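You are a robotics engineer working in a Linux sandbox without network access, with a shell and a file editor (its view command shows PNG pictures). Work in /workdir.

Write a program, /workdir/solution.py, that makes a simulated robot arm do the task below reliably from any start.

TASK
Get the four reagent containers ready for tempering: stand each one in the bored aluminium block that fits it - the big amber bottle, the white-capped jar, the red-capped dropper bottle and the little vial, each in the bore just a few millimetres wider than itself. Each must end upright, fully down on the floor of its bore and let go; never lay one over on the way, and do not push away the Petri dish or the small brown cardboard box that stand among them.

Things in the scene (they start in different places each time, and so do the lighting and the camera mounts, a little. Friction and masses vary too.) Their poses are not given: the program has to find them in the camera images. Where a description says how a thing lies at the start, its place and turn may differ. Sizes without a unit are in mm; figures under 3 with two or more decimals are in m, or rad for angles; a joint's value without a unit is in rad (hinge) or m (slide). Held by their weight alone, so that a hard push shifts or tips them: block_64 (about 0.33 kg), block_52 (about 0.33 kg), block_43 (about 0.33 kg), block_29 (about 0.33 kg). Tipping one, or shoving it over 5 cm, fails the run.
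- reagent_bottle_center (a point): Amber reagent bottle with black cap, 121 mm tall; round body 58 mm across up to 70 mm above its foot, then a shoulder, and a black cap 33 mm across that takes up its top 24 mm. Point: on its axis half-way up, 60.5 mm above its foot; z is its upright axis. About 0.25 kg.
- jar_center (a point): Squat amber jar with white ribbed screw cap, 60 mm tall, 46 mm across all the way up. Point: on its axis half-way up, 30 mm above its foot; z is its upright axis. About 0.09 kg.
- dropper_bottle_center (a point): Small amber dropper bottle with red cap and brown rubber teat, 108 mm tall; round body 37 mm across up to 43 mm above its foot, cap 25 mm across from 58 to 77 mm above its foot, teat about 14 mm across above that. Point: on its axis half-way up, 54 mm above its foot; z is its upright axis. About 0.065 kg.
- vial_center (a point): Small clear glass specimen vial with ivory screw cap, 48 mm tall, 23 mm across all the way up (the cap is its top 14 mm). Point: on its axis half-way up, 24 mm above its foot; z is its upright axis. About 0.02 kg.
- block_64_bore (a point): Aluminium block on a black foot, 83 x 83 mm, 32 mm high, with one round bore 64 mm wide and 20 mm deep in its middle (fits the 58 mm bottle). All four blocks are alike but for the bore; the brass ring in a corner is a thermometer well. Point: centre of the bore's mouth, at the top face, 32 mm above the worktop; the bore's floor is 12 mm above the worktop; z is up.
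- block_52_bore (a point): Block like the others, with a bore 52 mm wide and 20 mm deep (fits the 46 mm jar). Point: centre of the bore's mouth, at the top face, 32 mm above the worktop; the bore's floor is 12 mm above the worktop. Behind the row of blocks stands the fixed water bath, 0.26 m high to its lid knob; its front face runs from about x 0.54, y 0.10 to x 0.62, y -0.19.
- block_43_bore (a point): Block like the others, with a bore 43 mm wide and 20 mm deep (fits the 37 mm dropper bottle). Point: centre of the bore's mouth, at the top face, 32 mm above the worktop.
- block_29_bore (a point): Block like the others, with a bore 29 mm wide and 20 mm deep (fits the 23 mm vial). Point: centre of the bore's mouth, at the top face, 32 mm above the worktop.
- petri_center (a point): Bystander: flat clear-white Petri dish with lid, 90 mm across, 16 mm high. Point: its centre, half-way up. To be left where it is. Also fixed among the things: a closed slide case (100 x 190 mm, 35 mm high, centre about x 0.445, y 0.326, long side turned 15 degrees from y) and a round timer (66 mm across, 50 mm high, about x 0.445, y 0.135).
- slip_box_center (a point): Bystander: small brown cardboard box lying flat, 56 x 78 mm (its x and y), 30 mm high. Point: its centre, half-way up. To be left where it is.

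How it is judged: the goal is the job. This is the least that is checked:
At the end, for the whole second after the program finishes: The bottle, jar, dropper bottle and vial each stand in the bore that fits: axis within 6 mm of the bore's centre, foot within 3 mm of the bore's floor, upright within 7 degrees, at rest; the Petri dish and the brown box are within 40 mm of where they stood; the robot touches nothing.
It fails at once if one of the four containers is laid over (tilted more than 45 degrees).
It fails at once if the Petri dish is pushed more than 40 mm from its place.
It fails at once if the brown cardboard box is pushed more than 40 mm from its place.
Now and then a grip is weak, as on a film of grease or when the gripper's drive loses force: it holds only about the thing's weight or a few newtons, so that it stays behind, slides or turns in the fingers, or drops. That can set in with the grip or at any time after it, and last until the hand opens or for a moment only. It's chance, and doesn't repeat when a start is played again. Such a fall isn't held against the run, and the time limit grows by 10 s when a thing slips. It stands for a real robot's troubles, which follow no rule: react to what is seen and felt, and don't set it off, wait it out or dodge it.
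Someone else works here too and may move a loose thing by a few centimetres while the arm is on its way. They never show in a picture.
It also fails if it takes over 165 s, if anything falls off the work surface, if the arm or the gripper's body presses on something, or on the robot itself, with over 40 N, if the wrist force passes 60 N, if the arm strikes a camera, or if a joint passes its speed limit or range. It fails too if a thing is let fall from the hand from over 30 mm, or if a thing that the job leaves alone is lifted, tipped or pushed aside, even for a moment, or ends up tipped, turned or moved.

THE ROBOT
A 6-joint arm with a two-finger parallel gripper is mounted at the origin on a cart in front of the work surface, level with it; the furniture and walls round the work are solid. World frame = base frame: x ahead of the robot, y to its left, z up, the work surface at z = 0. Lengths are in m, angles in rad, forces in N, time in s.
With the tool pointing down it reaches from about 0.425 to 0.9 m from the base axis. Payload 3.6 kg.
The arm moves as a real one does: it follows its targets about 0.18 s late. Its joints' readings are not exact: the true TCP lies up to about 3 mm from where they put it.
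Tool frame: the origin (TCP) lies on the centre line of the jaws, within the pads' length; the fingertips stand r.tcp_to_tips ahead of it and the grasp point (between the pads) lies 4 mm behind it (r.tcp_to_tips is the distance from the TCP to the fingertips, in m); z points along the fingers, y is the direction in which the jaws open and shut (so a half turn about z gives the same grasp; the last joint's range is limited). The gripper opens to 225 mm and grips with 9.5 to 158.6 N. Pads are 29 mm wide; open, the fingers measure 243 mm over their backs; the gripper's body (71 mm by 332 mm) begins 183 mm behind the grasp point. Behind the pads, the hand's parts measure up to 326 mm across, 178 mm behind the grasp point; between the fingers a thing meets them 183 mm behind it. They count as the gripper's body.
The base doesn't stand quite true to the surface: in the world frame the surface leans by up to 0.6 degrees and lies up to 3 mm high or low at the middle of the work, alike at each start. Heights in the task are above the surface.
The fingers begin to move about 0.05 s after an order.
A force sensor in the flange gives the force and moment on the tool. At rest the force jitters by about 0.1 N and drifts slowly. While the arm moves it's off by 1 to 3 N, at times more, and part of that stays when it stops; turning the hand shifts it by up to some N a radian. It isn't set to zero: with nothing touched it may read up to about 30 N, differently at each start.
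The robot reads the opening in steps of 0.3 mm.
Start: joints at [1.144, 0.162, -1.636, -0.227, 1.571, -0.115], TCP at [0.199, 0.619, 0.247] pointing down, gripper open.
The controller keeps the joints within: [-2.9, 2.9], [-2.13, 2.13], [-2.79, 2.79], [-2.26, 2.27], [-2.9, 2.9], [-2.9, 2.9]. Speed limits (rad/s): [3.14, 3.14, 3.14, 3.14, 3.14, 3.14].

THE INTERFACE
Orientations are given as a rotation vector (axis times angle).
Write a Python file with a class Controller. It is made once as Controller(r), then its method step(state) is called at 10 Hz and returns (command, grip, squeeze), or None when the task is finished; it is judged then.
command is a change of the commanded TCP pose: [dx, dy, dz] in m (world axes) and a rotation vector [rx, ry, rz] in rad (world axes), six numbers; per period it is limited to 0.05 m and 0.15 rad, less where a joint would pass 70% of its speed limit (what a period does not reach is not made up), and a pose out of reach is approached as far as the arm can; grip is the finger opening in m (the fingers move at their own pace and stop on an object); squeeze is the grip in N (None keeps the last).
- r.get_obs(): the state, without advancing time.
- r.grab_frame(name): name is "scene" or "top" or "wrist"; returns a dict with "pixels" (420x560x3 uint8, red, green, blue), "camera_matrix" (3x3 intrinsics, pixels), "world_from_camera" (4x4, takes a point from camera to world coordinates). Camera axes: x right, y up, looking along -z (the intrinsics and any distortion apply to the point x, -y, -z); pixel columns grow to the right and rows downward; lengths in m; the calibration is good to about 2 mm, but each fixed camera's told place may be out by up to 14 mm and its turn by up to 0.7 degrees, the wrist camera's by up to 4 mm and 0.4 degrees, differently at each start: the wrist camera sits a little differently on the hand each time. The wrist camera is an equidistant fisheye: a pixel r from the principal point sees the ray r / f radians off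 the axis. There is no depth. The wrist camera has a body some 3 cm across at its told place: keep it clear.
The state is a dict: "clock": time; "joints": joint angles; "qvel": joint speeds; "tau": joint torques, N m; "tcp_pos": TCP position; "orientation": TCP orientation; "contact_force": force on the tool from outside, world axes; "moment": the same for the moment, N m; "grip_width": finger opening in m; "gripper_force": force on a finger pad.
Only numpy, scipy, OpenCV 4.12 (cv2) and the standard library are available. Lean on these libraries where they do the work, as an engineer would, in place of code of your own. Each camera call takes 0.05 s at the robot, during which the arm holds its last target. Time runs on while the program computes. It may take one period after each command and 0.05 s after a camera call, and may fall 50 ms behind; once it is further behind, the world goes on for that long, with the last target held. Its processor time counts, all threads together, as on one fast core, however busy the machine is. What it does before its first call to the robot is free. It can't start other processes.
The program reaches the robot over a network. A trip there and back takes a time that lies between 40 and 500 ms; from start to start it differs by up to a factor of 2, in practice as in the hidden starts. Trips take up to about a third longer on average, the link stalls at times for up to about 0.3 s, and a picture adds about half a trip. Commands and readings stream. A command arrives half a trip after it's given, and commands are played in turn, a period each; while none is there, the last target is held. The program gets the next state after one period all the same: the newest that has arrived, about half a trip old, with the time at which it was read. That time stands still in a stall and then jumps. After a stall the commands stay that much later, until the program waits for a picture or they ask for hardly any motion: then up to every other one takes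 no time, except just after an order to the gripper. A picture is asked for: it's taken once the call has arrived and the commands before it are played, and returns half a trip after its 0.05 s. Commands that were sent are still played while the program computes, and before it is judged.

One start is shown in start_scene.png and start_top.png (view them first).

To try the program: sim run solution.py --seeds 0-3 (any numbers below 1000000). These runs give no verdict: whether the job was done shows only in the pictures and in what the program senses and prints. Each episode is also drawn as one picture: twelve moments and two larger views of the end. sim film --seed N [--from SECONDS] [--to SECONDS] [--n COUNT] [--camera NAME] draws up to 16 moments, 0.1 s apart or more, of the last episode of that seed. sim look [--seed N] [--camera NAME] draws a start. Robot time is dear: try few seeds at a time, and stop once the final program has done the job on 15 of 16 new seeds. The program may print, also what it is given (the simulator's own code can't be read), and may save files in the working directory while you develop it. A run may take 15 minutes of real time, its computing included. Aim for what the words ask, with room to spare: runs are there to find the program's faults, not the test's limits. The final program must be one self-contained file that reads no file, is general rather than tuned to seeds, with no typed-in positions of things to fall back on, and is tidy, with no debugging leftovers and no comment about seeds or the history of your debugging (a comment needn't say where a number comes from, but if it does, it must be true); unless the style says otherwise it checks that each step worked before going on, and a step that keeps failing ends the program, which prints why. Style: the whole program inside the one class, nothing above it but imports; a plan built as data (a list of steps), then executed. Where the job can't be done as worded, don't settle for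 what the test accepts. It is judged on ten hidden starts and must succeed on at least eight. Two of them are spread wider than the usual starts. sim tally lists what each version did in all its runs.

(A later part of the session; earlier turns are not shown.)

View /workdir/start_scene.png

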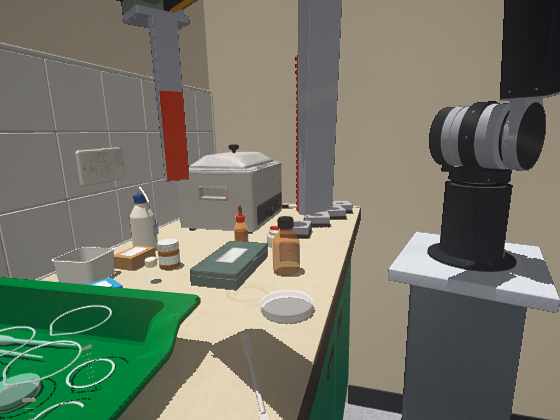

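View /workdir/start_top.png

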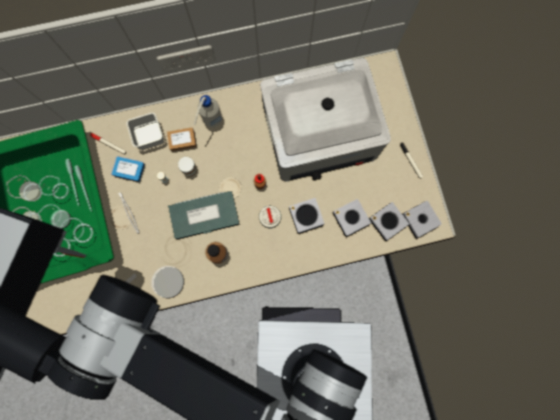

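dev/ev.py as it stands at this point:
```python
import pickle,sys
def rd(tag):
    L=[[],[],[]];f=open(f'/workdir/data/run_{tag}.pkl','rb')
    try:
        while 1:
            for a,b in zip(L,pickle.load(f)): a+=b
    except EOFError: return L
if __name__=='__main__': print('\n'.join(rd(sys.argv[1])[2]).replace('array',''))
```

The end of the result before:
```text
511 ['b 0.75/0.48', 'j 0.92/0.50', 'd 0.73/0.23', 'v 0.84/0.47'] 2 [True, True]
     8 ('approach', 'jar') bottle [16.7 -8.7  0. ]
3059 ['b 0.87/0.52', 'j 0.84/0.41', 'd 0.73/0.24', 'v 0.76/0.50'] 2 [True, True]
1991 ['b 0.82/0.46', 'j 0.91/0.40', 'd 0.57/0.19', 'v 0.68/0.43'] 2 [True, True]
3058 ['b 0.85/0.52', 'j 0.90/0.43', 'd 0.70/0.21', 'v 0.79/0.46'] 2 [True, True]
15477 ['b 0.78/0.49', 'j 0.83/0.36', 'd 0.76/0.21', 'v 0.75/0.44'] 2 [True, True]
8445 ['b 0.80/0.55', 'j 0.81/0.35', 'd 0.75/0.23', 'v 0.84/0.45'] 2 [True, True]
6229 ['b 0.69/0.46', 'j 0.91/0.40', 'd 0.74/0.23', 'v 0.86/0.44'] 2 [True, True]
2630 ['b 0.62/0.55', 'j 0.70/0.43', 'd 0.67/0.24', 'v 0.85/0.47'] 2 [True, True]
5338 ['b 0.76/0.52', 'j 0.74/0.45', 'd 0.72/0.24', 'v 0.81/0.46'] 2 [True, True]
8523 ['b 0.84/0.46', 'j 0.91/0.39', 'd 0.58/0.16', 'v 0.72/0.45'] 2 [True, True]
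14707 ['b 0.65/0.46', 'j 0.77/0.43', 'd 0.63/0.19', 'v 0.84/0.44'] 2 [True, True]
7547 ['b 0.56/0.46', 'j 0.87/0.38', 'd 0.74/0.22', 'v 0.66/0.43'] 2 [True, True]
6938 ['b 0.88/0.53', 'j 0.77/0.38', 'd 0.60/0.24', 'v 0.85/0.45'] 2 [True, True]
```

```bash
cd /workdir; cat > dev/inject.txt <<'E'


_Logged = Controller
class Controller(_Logged):
    done=()
    def build_plan(s):
        for b,d in zip(s.bores.values(),((.025,.022),(.034,0),(-.02,.025),(0,-.033))): b.foot[:2]+=d
        return super().build_plan()
    def carry(s,name):
        c=s.containers[name]
        if name in ('jar','bottle') and name not in s.done:
            s.done+=(name,)
            yield from s.travel(np.array([.445,.326]),s.yaw,.1)
            yield from s.move_to((*s.pos[:2],.045+c.hold.offset[2]))
            yield from s.lower(.025+c.hold.offset[2],.01)
            s.held=None
            yield from s.set_grip(c.width+.02)
            yield from s.move_to(s.pos+(0,0,.075 if name=='bottle' else .05))
            yield from s.set_grip(0.)
            yield from s.move_to(s.pos+(0,0,.02))
            s.held=c; s.check_hold()
        yield from _Base.carry(s,name)
E
cat solution.py dev/wrap.txt dev/inject.txt > dev/injected.py; time sim run dev/injected.py --seeds 5,15
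```

```text
seed 5: ran (130.67 s, 3.05 s of it while the program computed)
  peaks (forces smoothed over 0.04 s; joint_speed as a share of its limit): {'wrist_N': 19.3, 'joint_speed': 0.44}
  printed:
    47.6 s: carry (bottle) failed: the container slipped in the fingers
    99.0 s: carry (jar) failed: the container slipped in the fingers
    Done after 129.2 s: all four containers stand in their bores.
    tag 3059 plane [-3.8  0.6  2.3]
seed 15: ran (145.47 s, 1.34 s of it while the program computed)
  peaks (forces smoothed over 0.04 s; joint_speed as a share of its limit): {'wrist_N': 28.01, 'joint_speed': 0.47}
  printed:
    27.9 s: carry (jar) failed: the container slipped in the fingers
    41.4 s: lift (jar) failed: the grip is weak
    88.0 s: lift (bottle) failed: the grip is weak
    105.5 s: carry (bottle) failed: the container slipped in the fingers
    Done after 143.9 s: all four containers stand in their bores.
    tag 3058 plane [-4.   1.2  2.5]
seed 5 drawn, picture: /workdir/pics/film_24_5.png
seed 15 drawn, picture: /workdir/pics/film_24_15.png
2 run

real	7m25.579s
user	0m0.056s
sys	0m0.021s
```

```bash
cd /workdir; python3 dev/ev.py 3059 | grep -v "fit " | cut -c1-110
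```

View /workdir/pics/film_24_5.png

```text
0.0 #-1 survey None
8.9 #6 approach vial
15.7 #8 grasp vial
17.6 #9 lift vial
18.5 #10     hold [612.7 273.1  10.9] [-0.3 -0.1 34.5] slid -0.0
18.5 #10 carry vial
24.9 #10 align vial
24.9 #11     hold [ 525.9 -234.6   49.9] [-0.3 -0.1 33.4] slid -1.1
24.9 #11 carry vial
26.6 #12     hold [ 524.2 -203.    48.5] [-0.3 -0.1 33.7] slid -0.8
26.9 #12 insert vial
30.2 #13     hold [ 525.7 -203.7    7.3] [-0.3 -0.1 34. ] slid -0.5
30.2 #13 release vial
31.6 #14 approach bottle
34.5 #15 grasp bottle
37.8 #16 lift bottle
38.7 #17     hold [566.4 350.7  10.9] [-0.3 -0.2 34.5] slid -0.0
38.7 #17 carry bottle
47.6 #17 regain bottle
47.8 #18     hold [444.9 326.3  45.9] [ -0.3  -0.2 115.8] slid 81.3
47.8 #18 carry bottle
52.5 #18 align bottle
52.5 #19     hold [ 435.2 -119.7   48.6] [ -0.3  -0.2 116. ] slid 81.4
54.3 #20 carry bottle
56.2 #21     hold [ 408.6 -142.    48.1] [ -0.3  -0.2 116.1] slid 81.6
56.5 #21 insert bottle
60.7 #22     hold [ 410.6 -142.8    1.8] [ -0.3  -0.2 115.8] slid 81.2
60.7 #22 release bottle
61.9 #23 approach dropper
65.5 #25 grasp dropper
68.3 #26 lift dropper
69.2 #27     hold [279.  351.1  10.8] [-0.5 -0.4 34.8] slid 0.3
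69.2 #27 carry dropper
74.2 #27 align dropper
74.2 #28     hold [495.8 -74.7  48.4] [-0.5 -0.4 35. ] slid 0.5
74.2 #28 carry dropper
76.4 #29     hold [ 515.9 -100.3   48.5] [-0.5 -0.4 35.1] slid 0.6
76.7 #29 insert dropper
80.0 #30     hold [ 516.6 -101.     7.1] [-0.5 -0.4 35.3] slid 0.8
80.0 #30 release dropper
81.4 #31 approach jar
85.5 #33 grasp jar
87.6 #34 lift jar
88.6 #35     hold [491.9 485.9  11.3] [-0.2 -0.1 34.6] slid 0.1
88.6 #35 carry jar
99.0 #35 regain jar
100.2 #35 search jar
106.8 #38 approach jar
109.3 #40 grasp jar
111.3 #41 lift jar
112.2 #42     hold [446.1 326.5  45.4] [-0.3 -0.1 35. ] slid 0.5
112.2 #42 carry jar
115.4 #42 align jar
115.4 #43     hold [465.   13.6  49.3] [-0.3 -0.1 34.2] slid -0.3
116.9 #44 carry jar
118.3 #45     hold [432.5  14.2  48.6] [-0.3 -0.1 34.5] slid 0.0
118.5 #45 insert jar
121.8 #46     hold [433.2  13.2   8.2] [-0.3 -0.1 34.5] slid -0.0
121.8 #46 release jar
123.2 #47 look_over None
129.2 #50 confirm bottle
129.2 #50 confirm jar
129.2 #50 confirm dropper
129.2 #50 confirm vial
```

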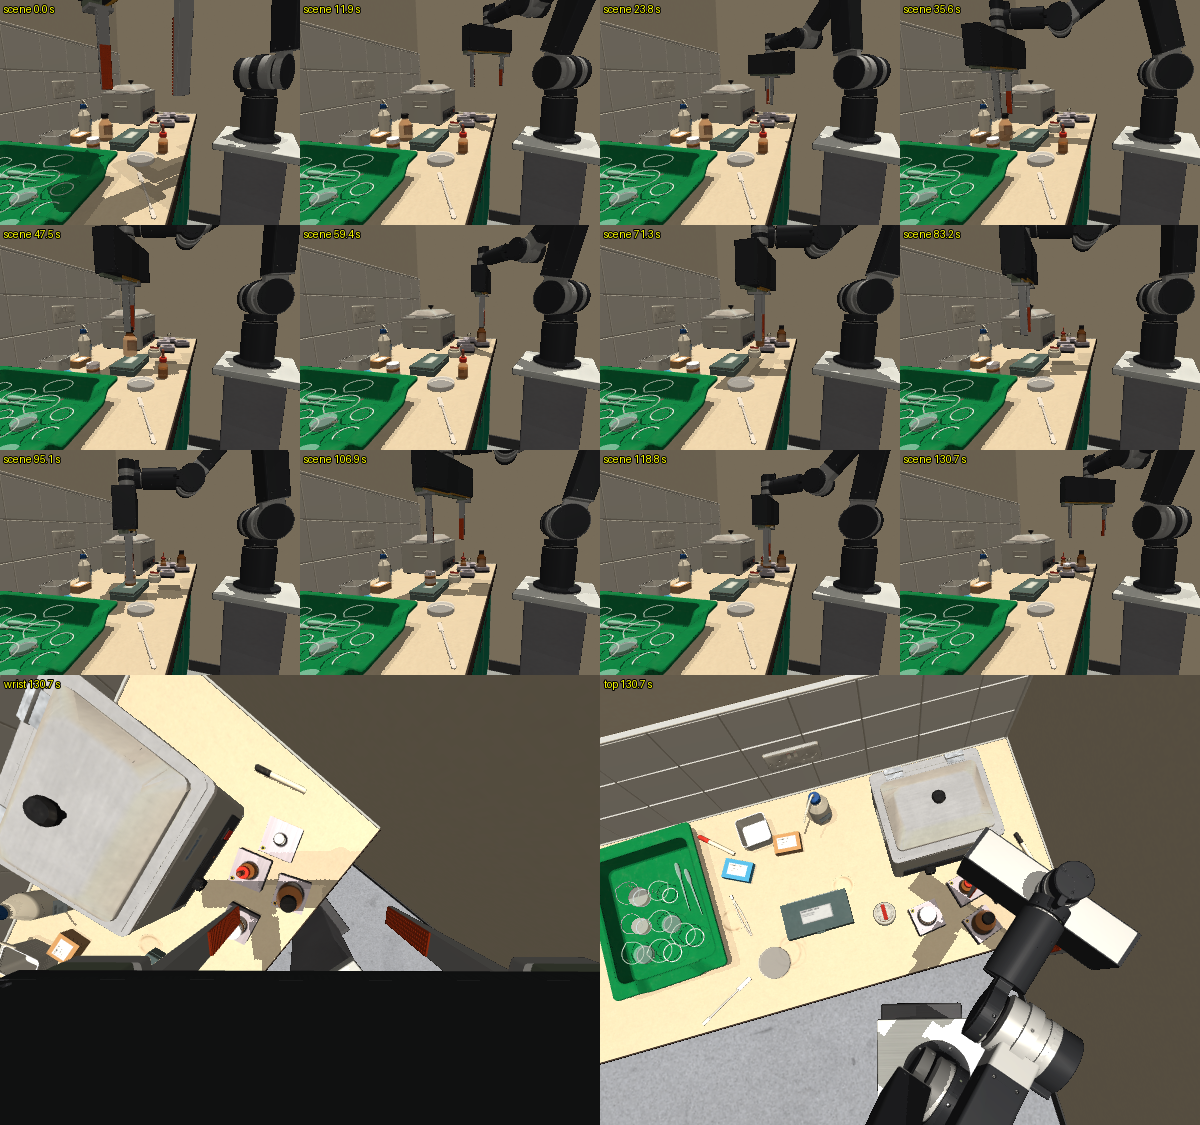

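```bash
cd /workdir; md5sum solution.py; time sim run solution.py --seeds 100-107
```

```text
c2ca06c028105e6a0e8664312d45f9e1  solution.py
seed 100: ran (89.19 s, 2.81 s of it while the program computed)
  peaks (forces smoothed over 0.04 s; joint_speed as a share of its limit): {'wrist_N': 32.73, 'joint_speed': 0.49}
  printed:
    Done after 87.7 s: all four containers stand in their bores.
seed 101: ran (92.58 s, 3.06 s of it while the program computed)
  peaks (forces smoothed over 0.04 s; joint_speed as a share of its limit): {'wrist_N': 26.27, 'joint_speed': 0.46}
  printed:
    Done after 91.0 s: all four containers stand in their bores.
seed 102: ran (105.16 s, 2.77 s of it while the program computed)
  peaks (forces smoothed over 0.04 s; joint_speed as a share of its limit): {'wrist_N': 22.23, 'joint_speed': 0.38}; upsets: ['reagent_bottle was moved 26 mm at 1.3 s']
  printed:
    36.7 s: lift (vial) failed: the grip is weak
    44.4 s: lift (vial) failed: the grip is weak
    Done after 103.6 s: all four containers stand in their bores.
seed 103: ran (92.36 s, 1.81 s of it while the program computed)
  peaks (forces smoothed over 0.04 s; joint_speed as a share of its limit): {'wrist_N': 28.32, 'joint_speed': 0.5}; upsets: ['reagent_bottle was moved 18 mm at 2.8 s']
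  printed:
    Done after 90.9 s: all four containers stand in their bores.
seed 104: ran (90.67 s, 2.43 s of it while the program computed)
  peaks (forces smoothed over 0.04 s; joint_speed as a share of its limit): {'wrist_N': 23.57, 'joint_speed': 0.46}
  printed:
    Done after 89.1 s: all four containers stand in their bores.
seed 105: ran (91.4 s, 4.38 s of it while the program computed)
  peaks (forces smoothed over 0.04 s; joint_speed as a share of its limit): {'wrist_N': 21.1, 'joint_speed': 0.45}; upsets: ['reagent_bottle was moved 29 mm at 67.8 s']
  printed:
    Done after 89.9 s: all four containers stand in their bores.
seed 106: ran (93.13 s, 2.02 s of it while the program computed)
  peaks (forces smoothed over 0.04 s; joint_speed as a share of its limit): {'wrist_N': 25.95, 'joint_speed': 0.39}
  printed:
    Done after 91.5 s: all four containers stand in their bores.
seed 107: ran (92.98 s, 1.81 s of it while the program computed)
  peaks (forces smoothed over 0.04 s; joint_speed as a share of its limit): {'wrist_N': 26.55, 'joint_speed': 0.41}
  printed:
    Done after 91.3 s: all four containers stand in their bores.
seed 100 drawn, picture: /workdir/pics/film_32_100.png
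seed 101 drawn, picture: /workdir/pics/film_32_101.png
seed 102 drawn, picture: /workdir/pics/film_32_102.png
seed 103 drawn, picture: /workdir/pics/film_32_103.png
seed 104 drawn, picture: /workdir/pics/film_32_104.png
seed 105 drawn, picture: /workdir/pics/film_32_105.png
seed 106 drawn, picture: /workdir/pics/film_32_106.png
seed 107 drawn, picture: /workdir/pics/film_32_107.png
8 run

real	10m37.154s
user	0m0.053s
sys	0m0.032s
```

```bash
cd /workdir; time sim run solution.py --seeds 108-115; python3 - <<'E'
import cv2,numpy as np,glob
for k,a in enumerate((100,108)):
    I=[]
    for s in range(a,a+8):
        im=cv2.imread(glob.glob(f'pics/film_*_{s}.png')[0]);w=im[675:,:600][60:330,130:480];t=im[675:,600:][60:330,100:450]
        x=cv2.resize(np.hstack([w,t]),None,fx=1.35,fy=1.35,interpolation=2);cv2.putText(x,str(s),(5,25),0,.9,(0,0,255),2);I.append(x)
    cv2.imwrite(f'm{k}.png',np.vstack([np.hstack(I[i:i+2]) for i in range(0,8,2)]))
E
```

View /workdir/m0.png

View /workdir/m1.png

```text
seed 108: ran (90.54 s, 1.62 s of it while the program computed)
  peaks (forces smoothed over 0.04 s; joint_speed as a share of its limit): {'wrist_N': 28.32, 'joint_speed': 0.45}; upsets: ['reagent_bottle was moved 27 mm at 31.9 s']
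  printed:
    Done after 89.0 s: all four containers stand in their bores.
seed 109: ran (90.39 s, 2.31 s of it while the program computed)
  peaks (forces smoothed over 0.04 s; joint_speed as a share of its limit): {'wrist_N': 21.95, 'joint_speed': 0.55}
  printed:
    Done after 88.8 s: all four containers stand in their bores.
seed 110: ran (92.38 s, 2.87 s of it while the program computed)
  peaks (forces smoothed over 0.04 s; joint_speed as a share of its limit): {'wrist_N': 26.23, 'joint_speed': 0.5}
  printed:
    Done after 90.8 s: all four containers stand in their bores.
seed 111: ran (87.52 s, 1.68 s of it while the program computed)
  peaks (forces smoothed over 0.04 s; joint_speed as a share of its limit): {'wrist_N': 16.51, 'joint_speed': 0.44}
  printed:
    Done after 86.0 s: all four containers stand in their bores.
seed 112: ran (92.54 s, 3.76 s of it while the program computed)
  peaks (forces smoothed over 0.04 s; joint_speed as a share of its limit): {'wrist_N': 22.87, 'joint_speed': 0.44}
  printed:
    Done after 91.0 s: all four containers stand in their bores.
seed 113: ran (88.88 s, 1.82 s of it while the program computed)
  peaks (forces smoothed over 0.04 s; joint_speed as a share of its limit): {'wrist_N': 22.69, 'joint_speed': 0.55}
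  printed:
    Done after 87.4 s: all four containers stand in their bores.
seed 114: ran (88.3 s, 1.33 s of it while the program computed)
  peaks (forces smoothed over 0.04 s; joint_speed as a share of its limit): {'wrist_N': 20.63, 'joint_speed': 0.39}
  printed:
    Done after 86.7 s: all four containers stand in their bores.
seed 115: ran (91.36 s, 2.17 s of it while the program computed)
  peaks (forces smoothed over 0.04 s; joint_speed as a share of its limit): {'wrist_N': 23.84, 'joint_speed': 0.51}
  printed:
    Done after 89.8 s: all four containers stand in their bores.
seed 108 drawn, picture: /workdir/pics/film_40_108.png
seed 109 drawn, picture: /workdir/pics/film_40_109.png
seed 110 drawn, picture: /workdir/pics/film_40_110.png
seed 111 drawn, picture: /workdir/pics/film_40_111.png
seed 112 drawn, picture: /workdir/pics/film_40_112.png
seed 113 drawn, picture: /workdir/pics/film_40_113.png
seed 114 drawn, picture: /workdir/pics/film_40_114.png
seed 115 drawn, picture: /workdir/pics/film_40_115.png
8 run

real	11m26.684s
user	0m0.060s
sys	0m0.021s
```

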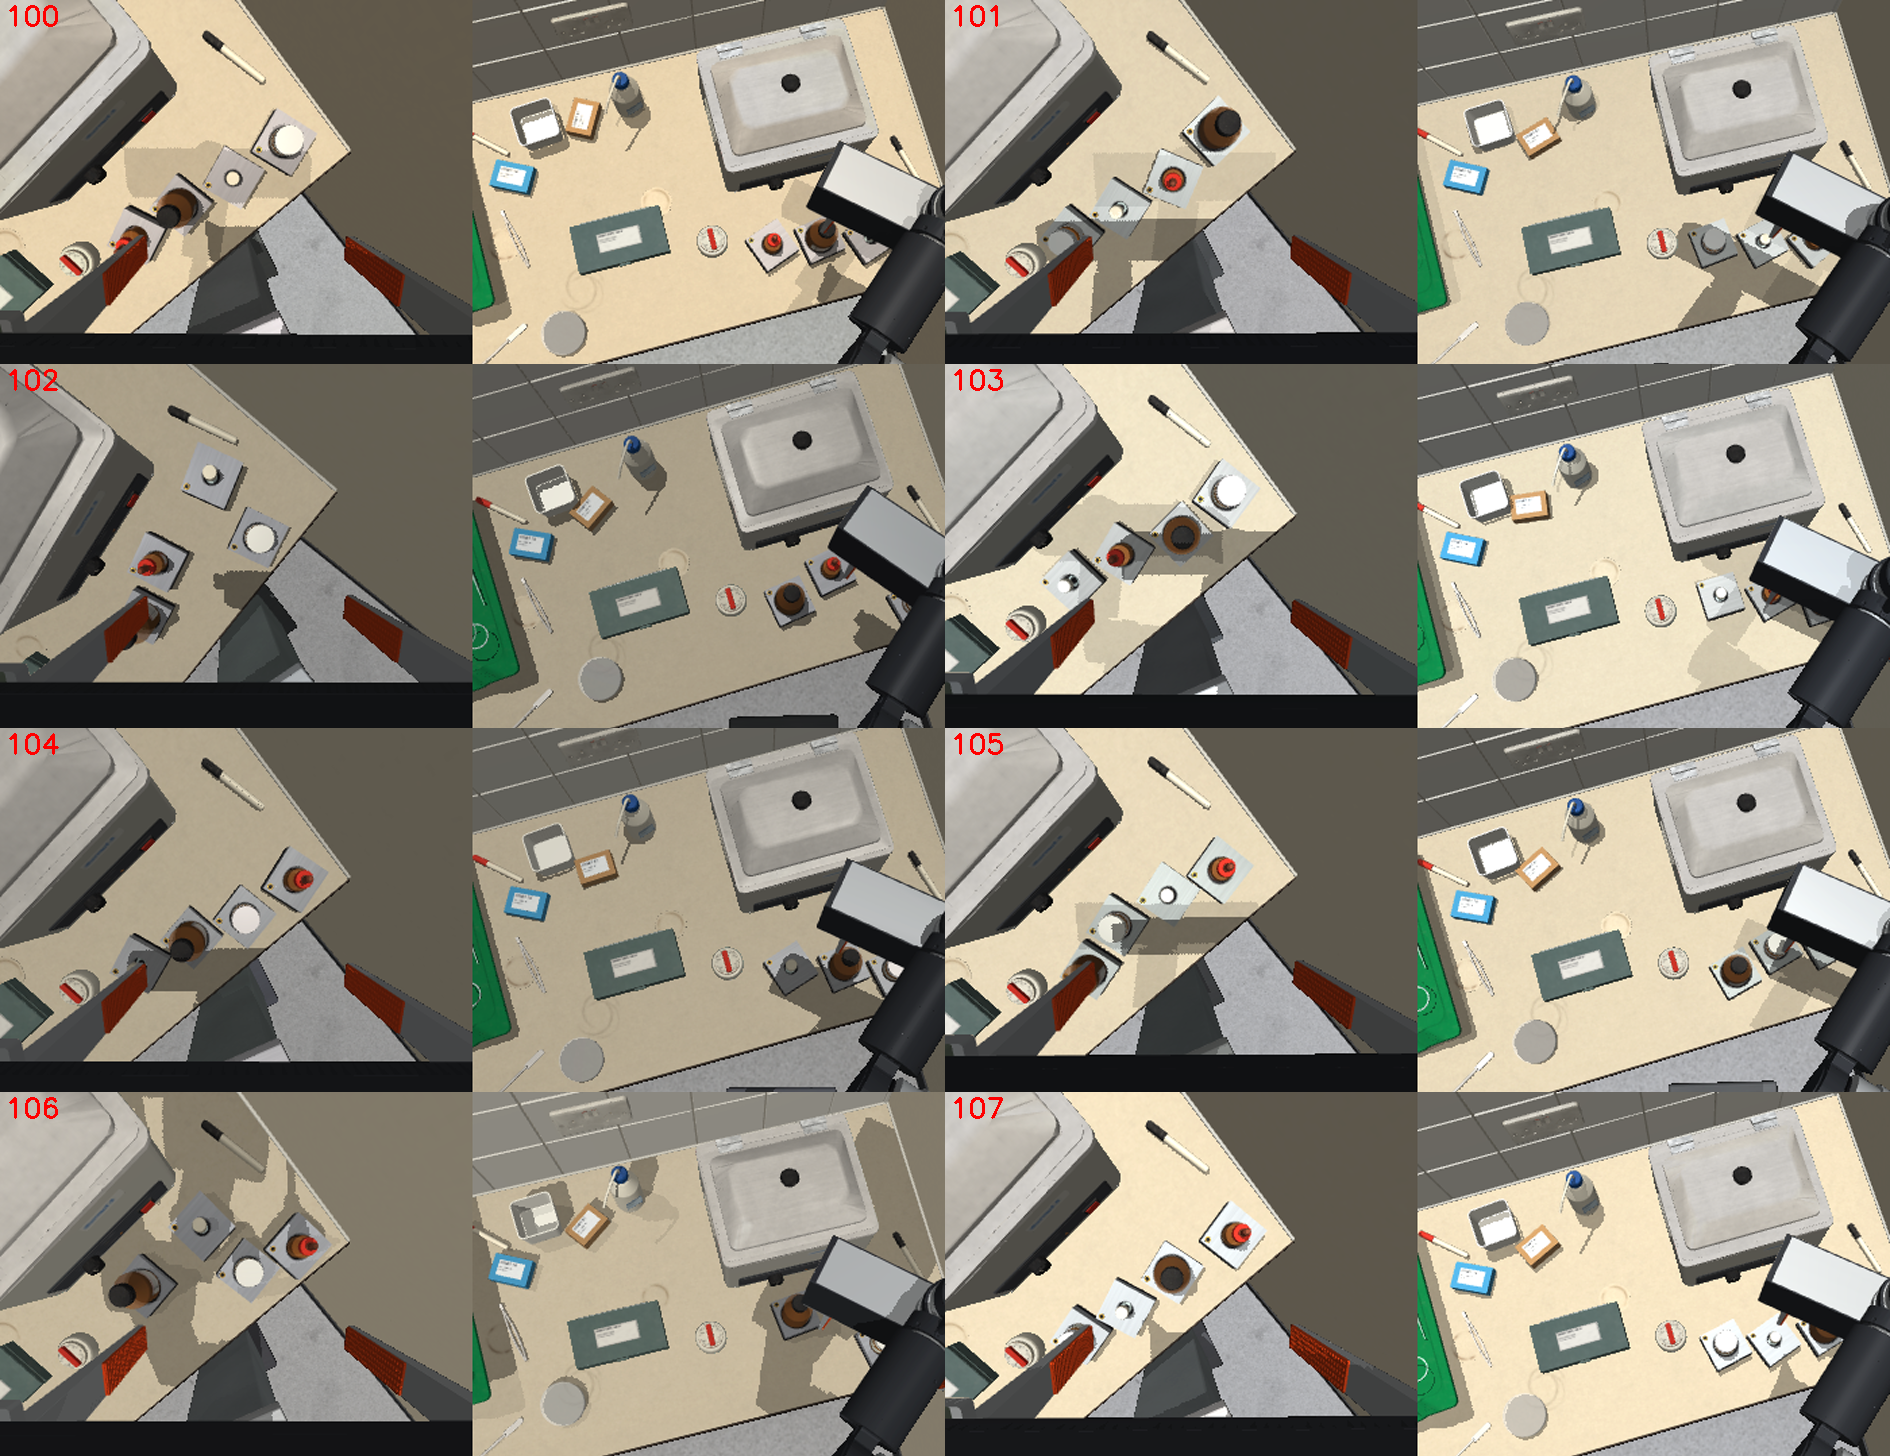

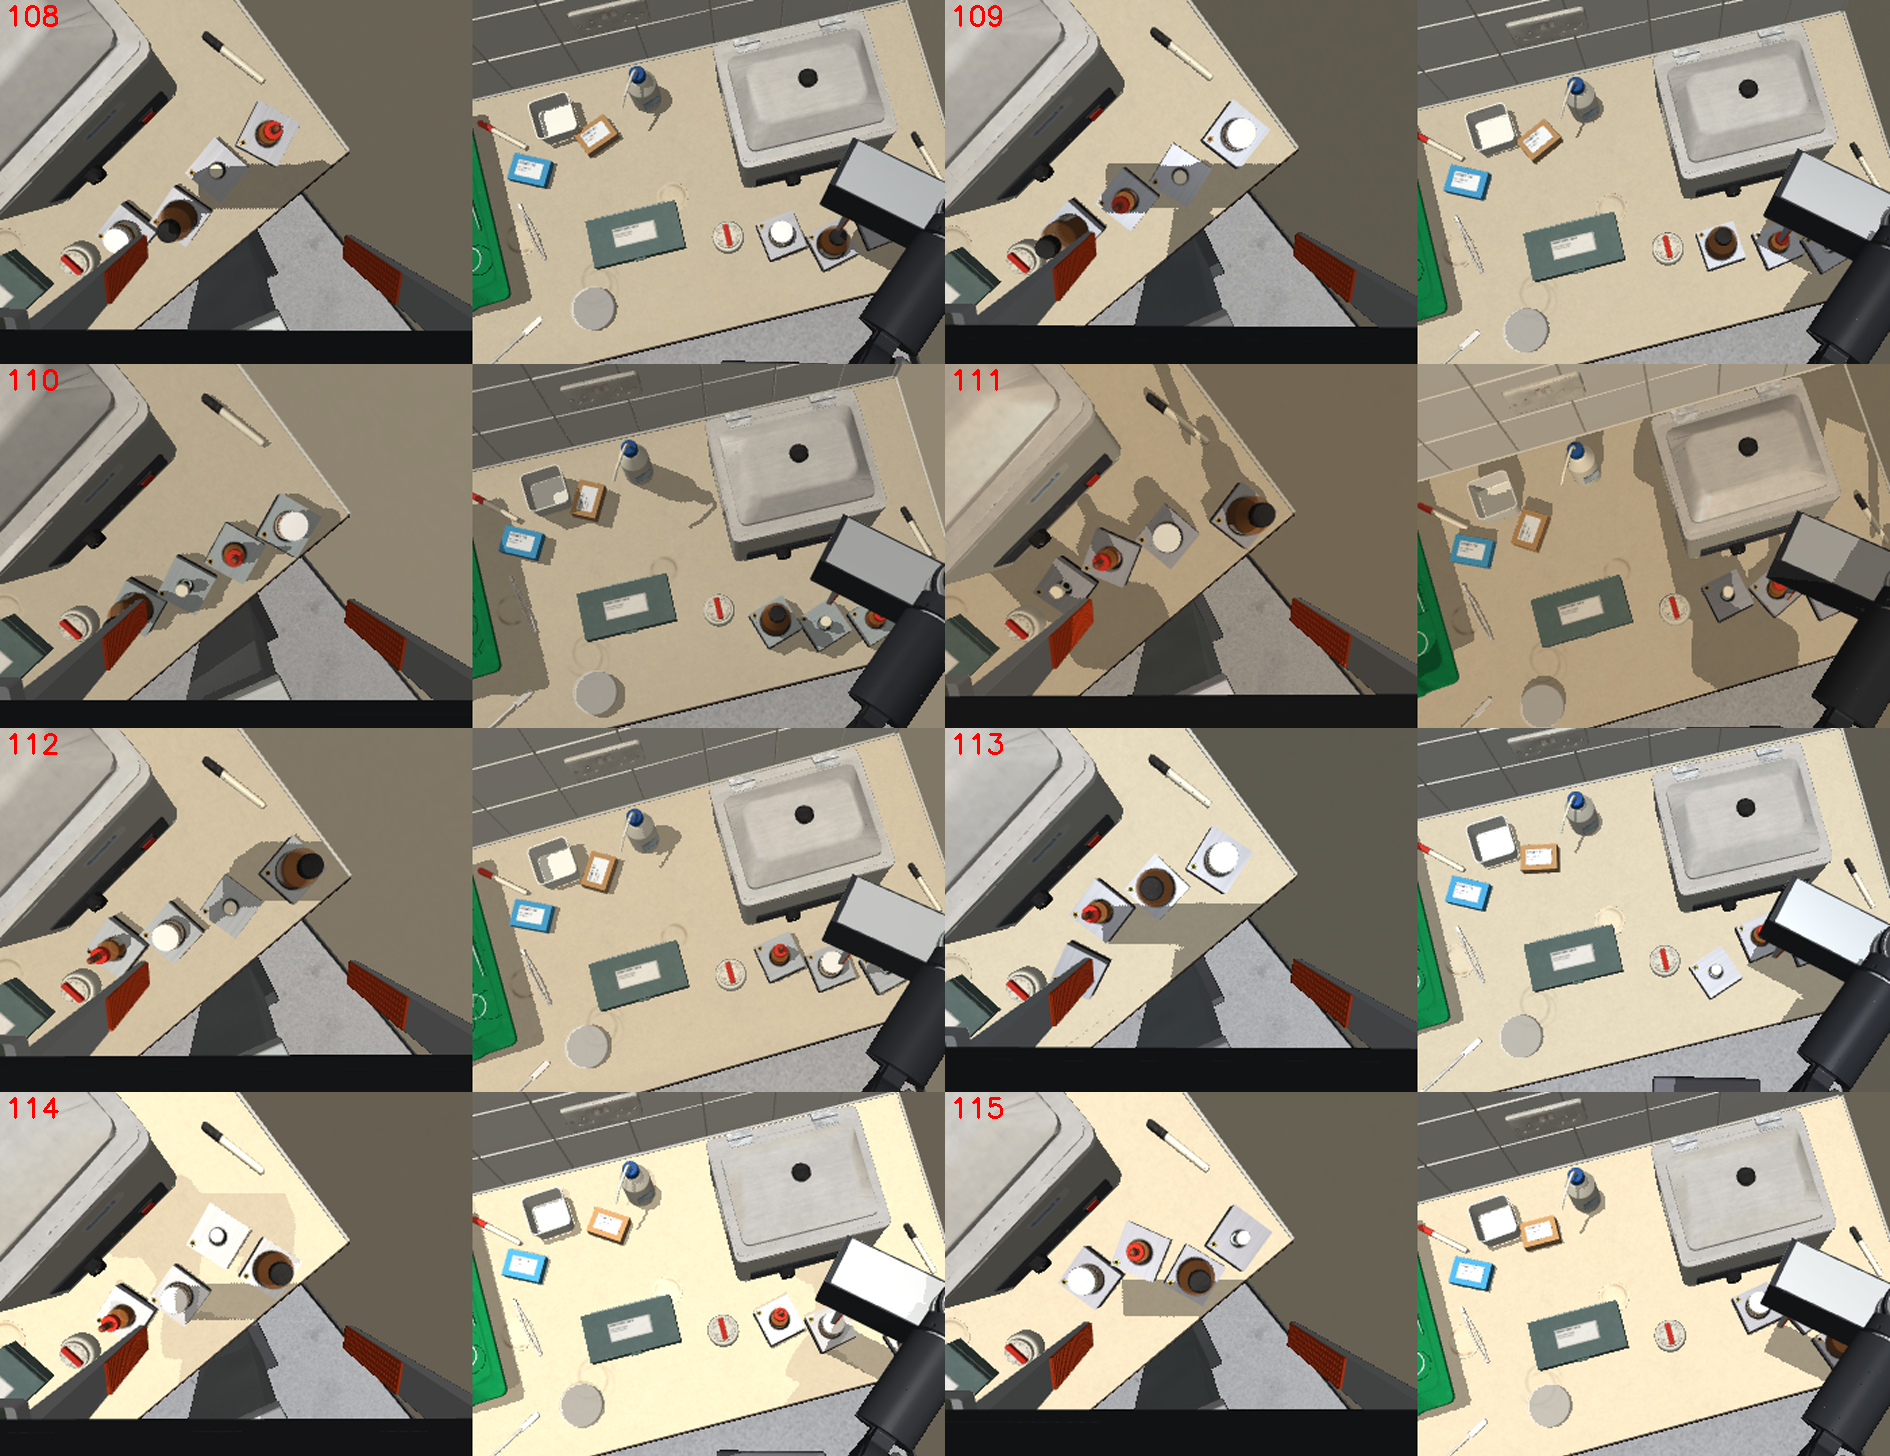

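```bash
cd /workdir; md5sum solution.py; sim tally; grep -n -i "seed\|pickle\|open(" solution.py
```

```text
c2ca06c028105e6a0e8664312d45f9e1  solution.py
version 1, dev/probe0.py: 1 runs, on seeds 1; peak wrist force 0 N, highest fall 0 mm, largest shift of a thing to be left alone 0 mm
version 2, dev/probe1.py: 2 runs, on seeds 1-2; peak wrist force 3 N, highest fall 0 mm, largest shift of a thing to be left alone 0 mm
version 3, dev/logged.py: 1 runs, on seeds 1; peak wrist force 3 N, highest fall 0 mm, largest shift of a thing to be left alone 0 mm
version 4, dev/logged.py: 1 runs, on seeds 1; peak wrist force 82 N, highest fall 0 mm, largest shift of a thing to be left alone 0 mm
version 5, dev/logged.py: 1 runs, on seeds 1; peak wrist force 20 N, highest fall 0 mm, largest shift of a thing to be left alone 0 mm
version 6, dev/logged.py: 4 runs, on seeds 2-5; peak wrist force 32 N, highest fall 2 mm, largest shift of a thing to be left alone 0 mm
version 7, dev/logged.py: 4 runs, on seeds 3-6; peak wrist force 25 N, highest fall 0 mm, largest shift of a thing to be left alone 0 mm
version 8, dev/logged.py: 8 runs, on seeds 5,12,14-16,20-21,24; peak wrist force 29 N, highest fall 0 mm, largest shift of a thing to be left alone 0 mm
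version 9, dev/injected.py: 2 runs, on seeds 5,15; peak wrist force 28 N, highest fall 0 mm, largest shift of a thing to be left alone 0 mm
version 10, solution.py as it stands: 16 runs, on seeds 100-115; peak wrist force 33 N, highest fall 0 mm, largest shift of a thing to be left alone 0 mm
```

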